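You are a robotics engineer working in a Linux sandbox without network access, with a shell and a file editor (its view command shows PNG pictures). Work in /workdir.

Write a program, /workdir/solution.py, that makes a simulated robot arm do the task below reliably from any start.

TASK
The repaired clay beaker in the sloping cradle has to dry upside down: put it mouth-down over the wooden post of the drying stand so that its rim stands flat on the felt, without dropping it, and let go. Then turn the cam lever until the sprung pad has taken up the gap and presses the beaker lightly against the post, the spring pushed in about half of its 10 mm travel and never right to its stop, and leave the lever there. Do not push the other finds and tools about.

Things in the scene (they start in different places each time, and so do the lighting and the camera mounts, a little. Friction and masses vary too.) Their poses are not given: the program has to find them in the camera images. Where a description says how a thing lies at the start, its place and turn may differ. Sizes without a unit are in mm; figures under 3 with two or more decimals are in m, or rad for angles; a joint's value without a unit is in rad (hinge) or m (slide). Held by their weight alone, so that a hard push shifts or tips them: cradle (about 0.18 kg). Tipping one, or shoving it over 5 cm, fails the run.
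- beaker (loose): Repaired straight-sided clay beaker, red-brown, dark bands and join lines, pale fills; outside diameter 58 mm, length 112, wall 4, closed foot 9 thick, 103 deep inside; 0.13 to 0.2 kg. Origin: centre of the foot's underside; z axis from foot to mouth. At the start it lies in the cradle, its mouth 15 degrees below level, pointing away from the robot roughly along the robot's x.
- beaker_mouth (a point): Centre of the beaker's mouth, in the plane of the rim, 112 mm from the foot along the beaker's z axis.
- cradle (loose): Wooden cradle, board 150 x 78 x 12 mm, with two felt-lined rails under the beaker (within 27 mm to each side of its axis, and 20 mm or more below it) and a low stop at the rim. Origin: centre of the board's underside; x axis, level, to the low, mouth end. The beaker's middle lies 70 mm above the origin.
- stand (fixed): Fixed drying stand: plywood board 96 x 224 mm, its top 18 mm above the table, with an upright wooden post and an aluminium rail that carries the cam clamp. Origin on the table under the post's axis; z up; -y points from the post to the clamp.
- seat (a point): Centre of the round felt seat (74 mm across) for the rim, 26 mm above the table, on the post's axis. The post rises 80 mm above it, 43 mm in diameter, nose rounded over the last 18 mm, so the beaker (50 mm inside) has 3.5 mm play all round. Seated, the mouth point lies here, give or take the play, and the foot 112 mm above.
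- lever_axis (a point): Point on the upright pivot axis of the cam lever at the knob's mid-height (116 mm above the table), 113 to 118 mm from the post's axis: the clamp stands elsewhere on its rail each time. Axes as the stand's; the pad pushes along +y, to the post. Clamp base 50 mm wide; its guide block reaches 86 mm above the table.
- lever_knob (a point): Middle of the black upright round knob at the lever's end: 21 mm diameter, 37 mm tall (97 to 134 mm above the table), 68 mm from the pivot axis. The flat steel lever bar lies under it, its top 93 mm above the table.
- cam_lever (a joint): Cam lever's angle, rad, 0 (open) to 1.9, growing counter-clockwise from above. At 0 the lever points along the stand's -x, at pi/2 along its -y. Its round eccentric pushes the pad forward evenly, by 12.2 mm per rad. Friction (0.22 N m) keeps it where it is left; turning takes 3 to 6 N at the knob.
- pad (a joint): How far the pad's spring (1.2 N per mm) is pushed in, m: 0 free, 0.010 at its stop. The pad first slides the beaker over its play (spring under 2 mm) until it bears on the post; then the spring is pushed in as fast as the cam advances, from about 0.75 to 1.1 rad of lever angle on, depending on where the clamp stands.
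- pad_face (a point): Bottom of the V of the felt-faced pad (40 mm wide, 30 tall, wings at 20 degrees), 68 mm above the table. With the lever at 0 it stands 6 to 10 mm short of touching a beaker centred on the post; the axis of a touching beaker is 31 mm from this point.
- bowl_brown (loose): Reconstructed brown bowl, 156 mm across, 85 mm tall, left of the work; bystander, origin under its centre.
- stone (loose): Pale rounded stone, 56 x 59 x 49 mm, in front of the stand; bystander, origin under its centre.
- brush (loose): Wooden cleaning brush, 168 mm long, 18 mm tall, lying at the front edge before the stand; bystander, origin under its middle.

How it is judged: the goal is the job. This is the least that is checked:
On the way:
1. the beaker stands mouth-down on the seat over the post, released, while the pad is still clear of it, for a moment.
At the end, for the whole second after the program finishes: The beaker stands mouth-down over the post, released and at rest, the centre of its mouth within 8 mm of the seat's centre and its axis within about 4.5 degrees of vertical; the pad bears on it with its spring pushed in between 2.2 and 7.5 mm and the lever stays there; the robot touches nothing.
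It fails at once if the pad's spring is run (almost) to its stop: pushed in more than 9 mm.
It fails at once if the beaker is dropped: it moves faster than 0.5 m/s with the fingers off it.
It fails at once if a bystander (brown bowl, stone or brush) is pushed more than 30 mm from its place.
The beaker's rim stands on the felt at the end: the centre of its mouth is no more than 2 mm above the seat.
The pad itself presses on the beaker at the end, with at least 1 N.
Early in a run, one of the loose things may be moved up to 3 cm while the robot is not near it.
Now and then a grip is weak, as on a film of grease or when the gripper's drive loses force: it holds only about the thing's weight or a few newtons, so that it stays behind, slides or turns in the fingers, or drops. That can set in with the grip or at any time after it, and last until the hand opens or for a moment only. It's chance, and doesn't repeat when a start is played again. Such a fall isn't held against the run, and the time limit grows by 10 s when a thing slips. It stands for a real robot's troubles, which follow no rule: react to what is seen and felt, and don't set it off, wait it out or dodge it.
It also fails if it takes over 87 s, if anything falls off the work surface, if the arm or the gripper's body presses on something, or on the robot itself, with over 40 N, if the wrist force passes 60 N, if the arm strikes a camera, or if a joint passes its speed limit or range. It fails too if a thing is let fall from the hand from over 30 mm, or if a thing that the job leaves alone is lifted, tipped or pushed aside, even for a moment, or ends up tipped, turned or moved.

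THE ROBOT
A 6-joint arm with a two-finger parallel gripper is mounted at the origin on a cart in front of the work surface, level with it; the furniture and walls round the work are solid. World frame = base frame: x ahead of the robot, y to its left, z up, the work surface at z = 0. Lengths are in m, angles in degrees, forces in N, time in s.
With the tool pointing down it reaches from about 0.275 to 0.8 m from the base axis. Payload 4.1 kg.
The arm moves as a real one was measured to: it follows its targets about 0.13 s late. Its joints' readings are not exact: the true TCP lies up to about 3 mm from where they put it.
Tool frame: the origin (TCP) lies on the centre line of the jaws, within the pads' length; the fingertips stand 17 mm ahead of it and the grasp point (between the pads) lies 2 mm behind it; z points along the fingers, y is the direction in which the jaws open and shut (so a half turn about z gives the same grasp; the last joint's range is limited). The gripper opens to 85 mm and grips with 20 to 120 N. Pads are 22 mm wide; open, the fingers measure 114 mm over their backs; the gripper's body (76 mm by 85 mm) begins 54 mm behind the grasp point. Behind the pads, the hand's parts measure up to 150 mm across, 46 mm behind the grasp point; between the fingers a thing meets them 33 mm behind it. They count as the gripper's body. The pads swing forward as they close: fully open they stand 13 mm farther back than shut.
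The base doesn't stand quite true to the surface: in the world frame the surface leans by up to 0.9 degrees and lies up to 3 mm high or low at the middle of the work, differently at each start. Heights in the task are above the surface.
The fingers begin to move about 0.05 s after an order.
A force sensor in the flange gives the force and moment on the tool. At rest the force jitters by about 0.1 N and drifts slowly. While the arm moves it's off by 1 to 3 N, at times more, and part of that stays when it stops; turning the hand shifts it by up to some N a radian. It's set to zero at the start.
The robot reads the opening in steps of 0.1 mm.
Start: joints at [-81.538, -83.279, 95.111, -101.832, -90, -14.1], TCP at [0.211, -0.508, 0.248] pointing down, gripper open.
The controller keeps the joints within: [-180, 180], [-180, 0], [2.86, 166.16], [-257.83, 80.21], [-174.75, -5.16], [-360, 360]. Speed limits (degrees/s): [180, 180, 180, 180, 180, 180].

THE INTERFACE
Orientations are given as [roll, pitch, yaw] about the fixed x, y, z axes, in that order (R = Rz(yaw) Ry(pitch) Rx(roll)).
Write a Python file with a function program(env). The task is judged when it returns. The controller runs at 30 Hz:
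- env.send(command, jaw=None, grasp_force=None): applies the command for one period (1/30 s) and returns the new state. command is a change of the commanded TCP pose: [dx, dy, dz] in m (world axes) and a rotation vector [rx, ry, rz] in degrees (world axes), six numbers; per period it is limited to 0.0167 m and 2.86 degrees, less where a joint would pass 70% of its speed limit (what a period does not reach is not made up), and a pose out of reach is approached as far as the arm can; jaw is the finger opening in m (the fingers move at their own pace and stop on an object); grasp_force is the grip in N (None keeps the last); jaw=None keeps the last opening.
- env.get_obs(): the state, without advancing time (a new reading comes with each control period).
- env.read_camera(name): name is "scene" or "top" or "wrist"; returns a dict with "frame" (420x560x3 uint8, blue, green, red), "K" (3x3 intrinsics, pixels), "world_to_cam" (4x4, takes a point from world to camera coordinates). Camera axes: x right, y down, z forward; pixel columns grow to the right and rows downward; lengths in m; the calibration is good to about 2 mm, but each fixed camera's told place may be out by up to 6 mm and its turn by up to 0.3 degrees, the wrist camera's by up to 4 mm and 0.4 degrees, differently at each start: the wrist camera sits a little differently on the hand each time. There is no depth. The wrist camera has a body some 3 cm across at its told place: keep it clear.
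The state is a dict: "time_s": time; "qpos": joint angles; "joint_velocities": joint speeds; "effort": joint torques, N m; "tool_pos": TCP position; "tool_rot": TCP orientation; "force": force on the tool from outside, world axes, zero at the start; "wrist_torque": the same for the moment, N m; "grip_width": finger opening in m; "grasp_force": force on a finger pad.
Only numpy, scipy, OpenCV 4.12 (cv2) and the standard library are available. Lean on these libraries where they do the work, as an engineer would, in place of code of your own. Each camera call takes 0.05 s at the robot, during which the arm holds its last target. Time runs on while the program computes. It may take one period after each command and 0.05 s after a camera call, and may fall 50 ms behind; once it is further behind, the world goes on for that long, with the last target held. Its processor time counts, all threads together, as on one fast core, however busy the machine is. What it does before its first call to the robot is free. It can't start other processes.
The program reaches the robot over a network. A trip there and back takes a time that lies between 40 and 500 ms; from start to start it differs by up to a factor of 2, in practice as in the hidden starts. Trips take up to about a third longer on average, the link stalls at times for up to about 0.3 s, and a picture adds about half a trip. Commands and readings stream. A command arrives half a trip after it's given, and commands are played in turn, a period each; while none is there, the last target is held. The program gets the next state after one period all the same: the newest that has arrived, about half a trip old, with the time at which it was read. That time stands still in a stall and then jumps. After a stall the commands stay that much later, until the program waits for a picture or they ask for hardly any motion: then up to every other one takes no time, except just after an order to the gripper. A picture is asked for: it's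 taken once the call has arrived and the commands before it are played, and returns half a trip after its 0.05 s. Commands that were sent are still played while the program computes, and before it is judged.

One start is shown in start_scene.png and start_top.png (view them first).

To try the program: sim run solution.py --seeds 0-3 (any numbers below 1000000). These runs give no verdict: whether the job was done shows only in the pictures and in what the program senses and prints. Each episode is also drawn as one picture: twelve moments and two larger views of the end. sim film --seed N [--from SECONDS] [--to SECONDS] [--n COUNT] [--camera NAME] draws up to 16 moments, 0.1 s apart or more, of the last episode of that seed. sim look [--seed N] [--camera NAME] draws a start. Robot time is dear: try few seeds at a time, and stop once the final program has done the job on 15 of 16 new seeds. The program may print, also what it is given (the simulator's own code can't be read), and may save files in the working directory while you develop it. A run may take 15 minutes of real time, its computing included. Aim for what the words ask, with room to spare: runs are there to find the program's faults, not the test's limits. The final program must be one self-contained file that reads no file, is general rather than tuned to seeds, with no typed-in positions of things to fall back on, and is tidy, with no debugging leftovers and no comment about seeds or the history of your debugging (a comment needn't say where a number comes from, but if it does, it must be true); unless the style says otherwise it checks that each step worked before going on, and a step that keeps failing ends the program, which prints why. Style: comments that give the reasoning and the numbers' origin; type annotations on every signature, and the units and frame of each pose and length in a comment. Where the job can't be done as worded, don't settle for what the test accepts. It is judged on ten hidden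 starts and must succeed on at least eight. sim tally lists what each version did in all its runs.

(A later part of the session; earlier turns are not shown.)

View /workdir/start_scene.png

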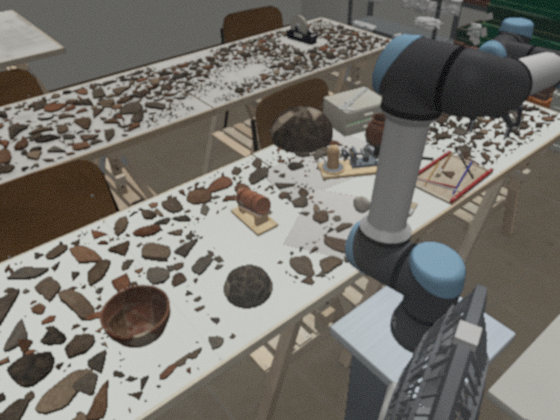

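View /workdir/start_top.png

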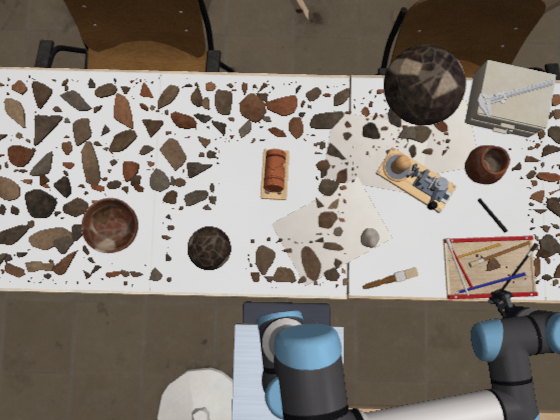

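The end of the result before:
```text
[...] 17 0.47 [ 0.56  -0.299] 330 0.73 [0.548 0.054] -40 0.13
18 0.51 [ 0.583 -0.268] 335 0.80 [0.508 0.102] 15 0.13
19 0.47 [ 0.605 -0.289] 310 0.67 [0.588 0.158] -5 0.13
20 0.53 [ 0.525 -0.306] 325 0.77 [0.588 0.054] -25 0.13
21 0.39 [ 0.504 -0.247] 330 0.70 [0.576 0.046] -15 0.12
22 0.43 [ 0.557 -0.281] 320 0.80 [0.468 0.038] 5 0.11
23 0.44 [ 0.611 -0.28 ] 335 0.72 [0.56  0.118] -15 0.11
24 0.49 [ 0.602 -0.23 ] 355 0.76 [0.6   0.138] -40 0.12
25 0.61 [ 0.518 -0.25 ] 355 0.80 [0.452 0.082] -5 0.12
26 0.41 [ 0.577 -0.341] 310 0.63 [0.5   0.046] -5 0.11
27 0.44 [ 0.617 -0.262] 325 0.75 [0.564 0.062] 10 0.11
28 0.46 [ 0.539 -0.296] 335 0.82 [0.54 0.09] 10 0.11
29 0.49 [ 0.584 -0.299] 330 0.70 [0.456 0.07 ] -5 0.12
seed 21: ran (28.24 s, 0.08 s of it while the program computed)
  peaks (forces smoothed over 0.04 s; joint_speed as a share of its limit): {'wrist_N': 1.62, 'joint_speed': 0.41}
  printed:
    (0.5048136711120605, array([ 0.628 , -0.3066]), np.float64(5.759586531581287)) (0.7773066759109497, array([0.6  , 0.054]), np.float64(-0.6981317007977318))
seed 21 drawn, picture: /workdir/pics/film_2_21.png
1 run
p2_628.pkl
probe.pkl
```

```bash
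cd /workdir; python3 -c "
import cv2,numpy as np,pickle
sh,log=pickle.load(open('d/p2_628.pkl','rb'))
im=[s[1]['frame'] for s in sh[1:]]
for n,k in(('m',0),('z',4)):cv2.imwrite(n+'.png',cv2.resize(np.vstack([np.hstack(im[k:k+2]),np.hstack(im[k+2:k+4])]),None,fx=1.75,fy=1.75,interpolation=cv2.INTER_CUBIC))
cv2.imwrite('y.png',cv2.resize(np.hstack(im[8:10]),None,fx=1.75,fy=1.75,interpolation=cv2.INTER_CUBIC))
for s in sh: print(s[2]['grip_width'],s[2]['time_s'],s[1]['K'].ravel())
"
```

View /workdir/m.png

View /workdir/z.png

View /workdir/y.png

```text
0.085396 0.1083 [511.17426531   0.         282.06449693   0.         511.17426531
 213.72537716   0.           0.           1.        ]
0.085396 3.725 [402.60504595   0.         280.04230853   0.         402.60504595
 212.55993005   0.           0.           1.        ]
0.085396 6.275 [402.60504595   0.         280.04230853   0.         402.60504595
 212.55993005   0.           0.           1.        ]
0.085396 8.825 [402.60504595   0.         280.04230853   0.         402.60504595
 212.55993005   0.           0.           1.        ]
0.085396 11.375 [402.60504595   0.         280.04230853   0.         402.60504595
 212.55993005   0.           0.           1.        ]
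0.085396 13.9167 [402.60504595   0.         280.04230853   0.         402.60504595
 212.55993005   0.           0.           1.        ]
0.085396 16.475 [402.60504595   0.         280.04230853   0.         402.60504595
 212.55993005   0.           0.           1.        ]
0.085396 19.0167 [402.60504595   0.         280.04230853   0.         402.60504595
 212.55993005   0.           0.           1.        ]
0.085396 22.5833 [402.60504595   0.         280.04230853   0.         402.60504595
 212.55993005   0.           0.           1.        ]
0.058016 25.1333 [402.60504595   0.         280.04230853   0.         402.60504595
 212.55993005   0.           0.           1.        ]
0.0 26.7833 [402.60504595   0.         280.04230853   0.         402.60504595
 212.55993005   0.           0.           1.        ]
0.0 26.9167 [475.91926064   0.         285.6647296    0.         475.91926064
 209.70756215   0.           0.           1.        ]
```

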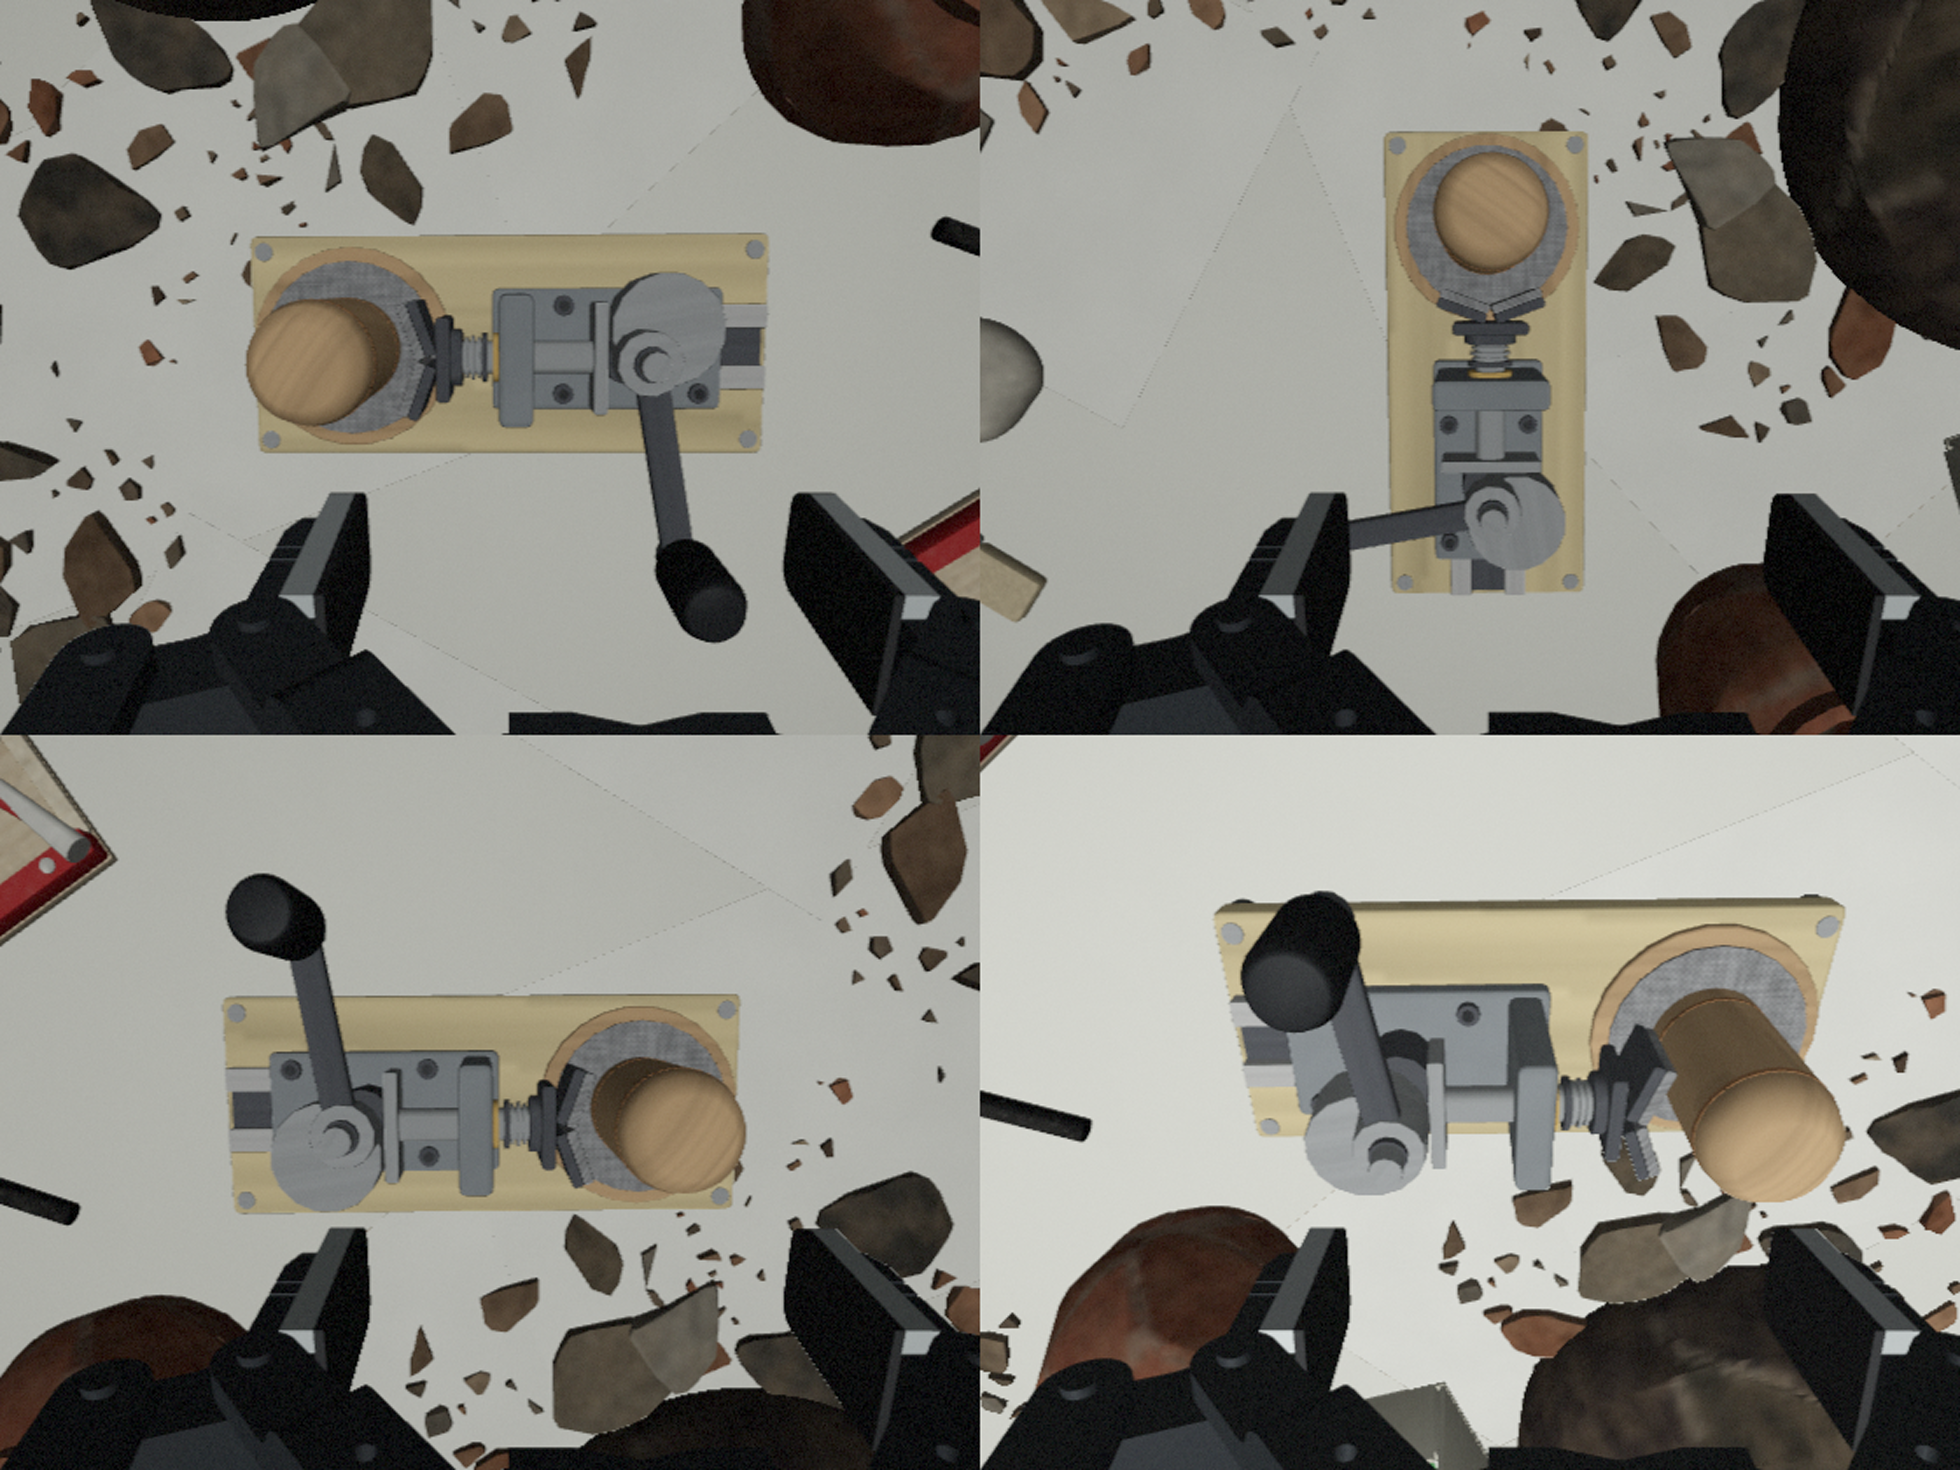

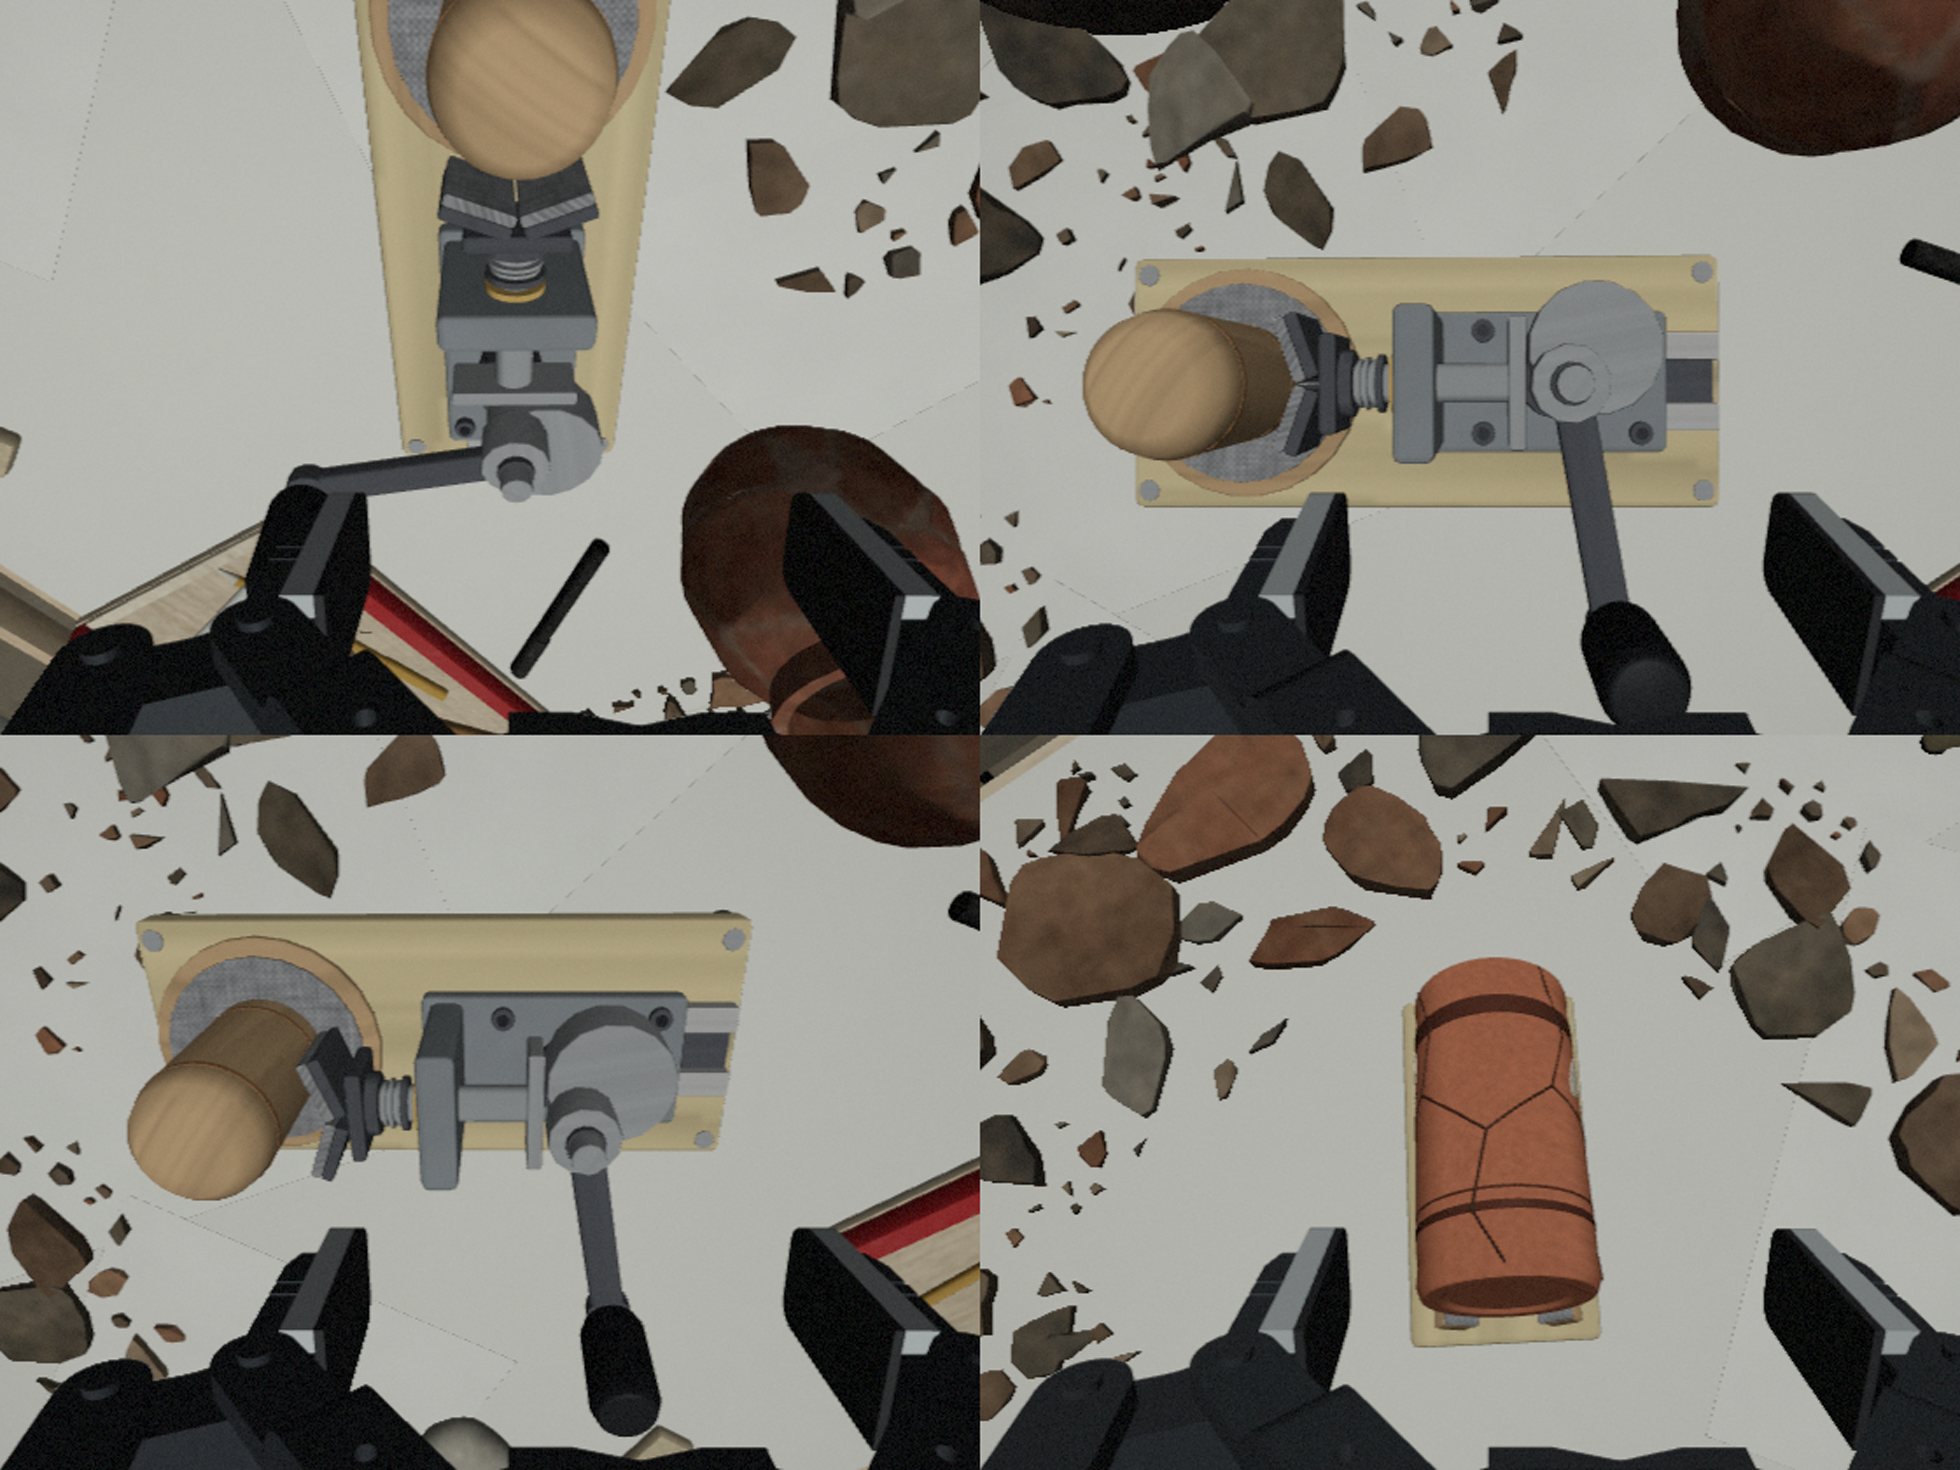

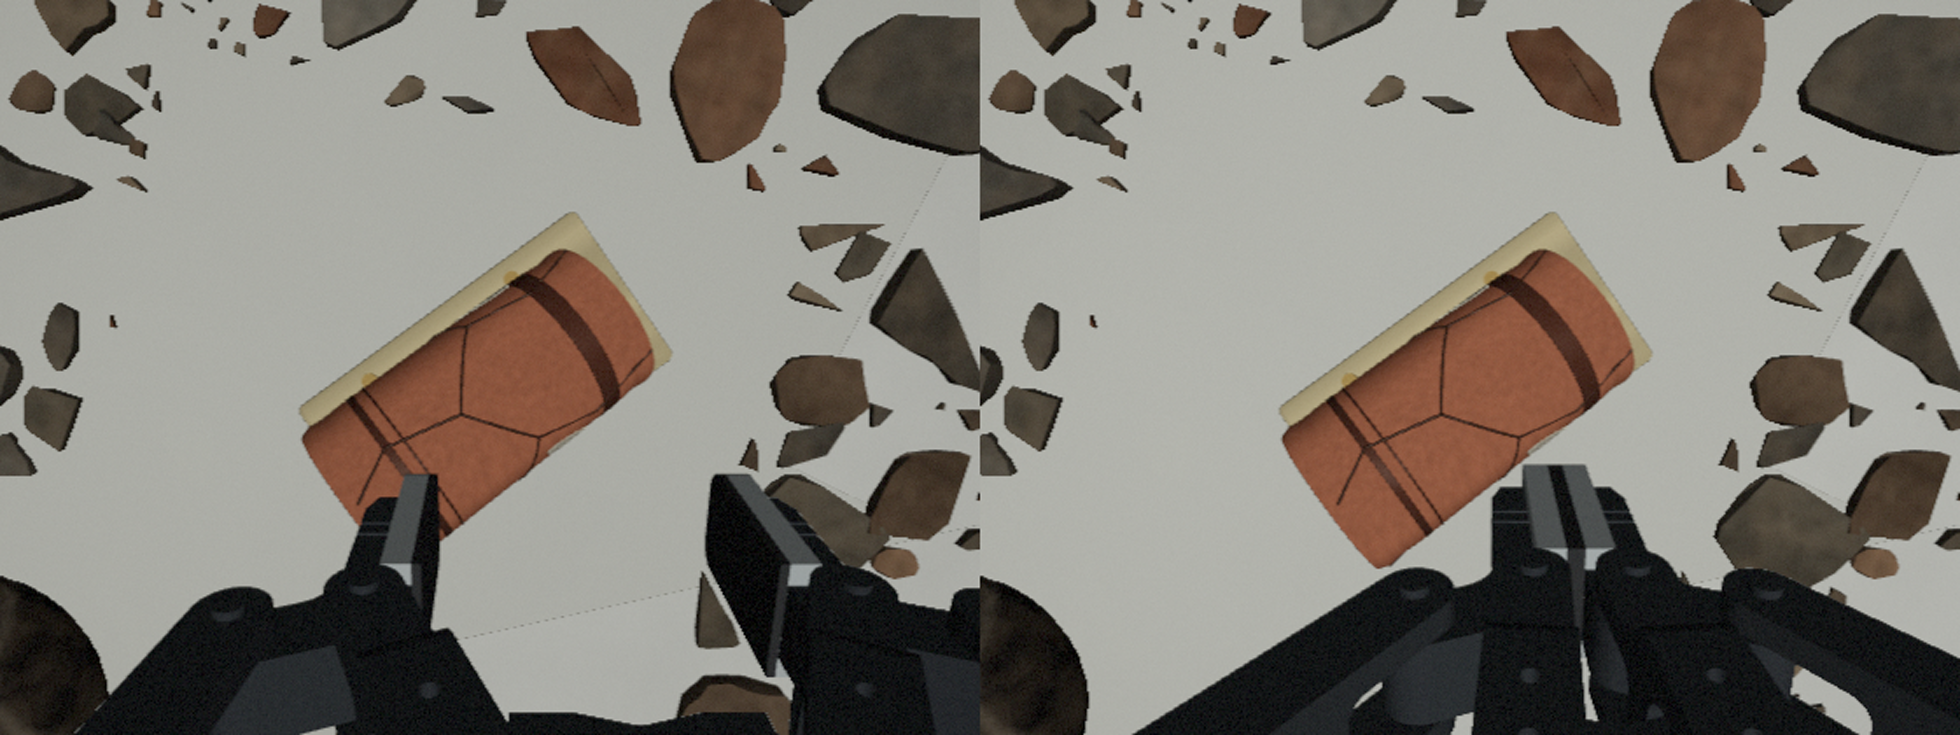

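```bash
cd /workdir; cat > tri.py <<'E'
import numpy as np,pickle,cv2
from scipy.optimize import least_squares
from scipy.spatial.transform import Rotation as Ro
np.set_printoptions(precision=2,suppress=True,linewidth=150)
sh,log=pickle.load(open('d/p2_628.pkl','rb'))
V=[s[1] for s in sh[1:8]];off=[(0,0),(980,0),(0,735),(980,735)]*2
obs=[dict(s1=(263,251),s2=(270,440),s3=(754,249),s4=(748,438),b1=(563,305),b2=(563,394),b4=(699,394),pin=(654,364),hub=(649,361),knob=(716,612)),
dict(s2=(1397,145),s1=(1575,145),s4=(1404,582),s3=(1570,581),b2=(1448,425),b1=(1527,424),b4=(1449,542),pin=(1493,519),hub=(1492,514)),
dict(s4=(237,1013),s3=(246,1200),s2=(728,1010),s1=(720,1196),b2=(427,1069),b1=(429,1156),b4=(291,1070),pin=(336,1142),hub=(341,1137),knob=(258,912)),
dict(s4=(1232,933),s3=(1269,1127),s2=(1827,926),b2=(1468,1014),pin=(1387,1167),hub=(1389,1154),knob=(1293,991)),
dict(s4=(416,446),b4=(464,427),pin=(517,488),hub=(516,468),V=(518,219)),
dict(s1=(1149,275),s2=(1149,490),s3=(1701,272),s4=(1703,489),b1=(1483,330),b2=(1483,433),b4=(1640,432),pin=(1574,383),hub=(1570,382),V=(1299,383)),
dict(s1=(152,940),s3=(733,938),s4=(704,1139),b1=(503,1019),b3=(660,1020),pin=(590,1157),hub=(586,1142),knob=(626,1410))]
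names=sorted({k for o in obs for k in o}-{'b3'})
S=np.eye(4);S[:3,:3]=Ro.from_euler('z',5.7596).as_matrix();S[:2,3]=[.628,-.3066]
def unpack(x):
    return x[:6],x[6:12],dict(zip(names,x[12:].reshape(-1,3)))
def T(v):
    M=np.eye(4);M[:3,:3]=Ro.from_rotvec(v[3:]).as_matrix();M[:3,3]=v[:3];return M
def res(x):
    s,m,P=unpack(x);r=[]
    for v,o,f in zip(V,obs,off):
        W=T(m)@v['world_to_cam']@S@T(s)
        for k in o:
            if k in P:
                u=v['K']@W[:3]@np.r_[P[k],1];r+=list(u[:2]/u[2]-((np.array(o[k])-f+.5)/1.75-.5))
    c=(P['s1']+P['s2']+P['s3']+P['s4'])/4
    r+=list(1e4*np.r_[c-[0,-.064,.0185],P['s1'][2]-P['s4'][2],P['s2'][2]-P['s3'][2],(P['s1']+P['s2']-P['s3']-P['s4'])[0]])
    return np.array(r)
x=least_squares(res,np.zeros(12+3*len(names)));s,m,P=unpack(x.x)
print(s*1000,m*1000,np.std(x.fun));[print(k,v*1000) for k,v in P.items()]
pickle.dump((T(m),S@T(s)),open('d/cal21.pkl','wb'))
# rectified plan views at several heights, 8 px/mm
for name,z,vi in(('m',.083,5),('z',.026,0)):
    v=V[vi];W=T(m)@v['world_to_cam']@S@T(s)
    A=np.array([[0,-1/8000,.08],[-1/8000,0,.06],[0,0,z],[0,0,1]])
    o=cv2.warpPerspective(v['frame'],v['K']@W[:3]@A,(1960,1300),flags=cv2.INTER_CUBIC|cv2.WARP_INVERSE_MAP)
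    for y in range(-180,61,10):
        c=(60-y)*8;cv2.line(o,(c,0),(c,1300),(0,255,255),1);cv2.putText(o,str(y),(c+2,20),0,.6,(0,0,255),2)
    for xx in range(-80,81,10):
        c=(80-xx)*8;cv2.line(o,(0,c),(1960,c),(0,255,255),1);cv2.putText(o,str(xx),(2,c-2),0,.6,(0,0,255),2)
    cv2.imwrite(name+'.png',o)
E
python3 tri.py
```

View /workdir/m.png

View /workdir/z.png

```text
[ -4.32  -6.55   1.67 -12.75  10.32  -5.75] [ 0.57 -1.48 -1.71 -0.83  4.72 -9.69] 0.4528358502747161
V [ -0.21 -33.03  81.79]
b1 [ 17.83 -86.51  38.28]
b2 [-18.22 -86.44  38.73]
b4 [ -18.18 -141.39   38.83]
hub [  -0.04 -110.26   94.69]
knob [ -67.22 -121.99  131.67]
pin [  -0.27 -110.33  102.42]
s1 [41.18 41.03 18.55]
s2 [-41.18  41.41  18.45]
s3 [  41.07 -169.24   18.45]
s4 [ -41.07 -169.2    18.55]
```

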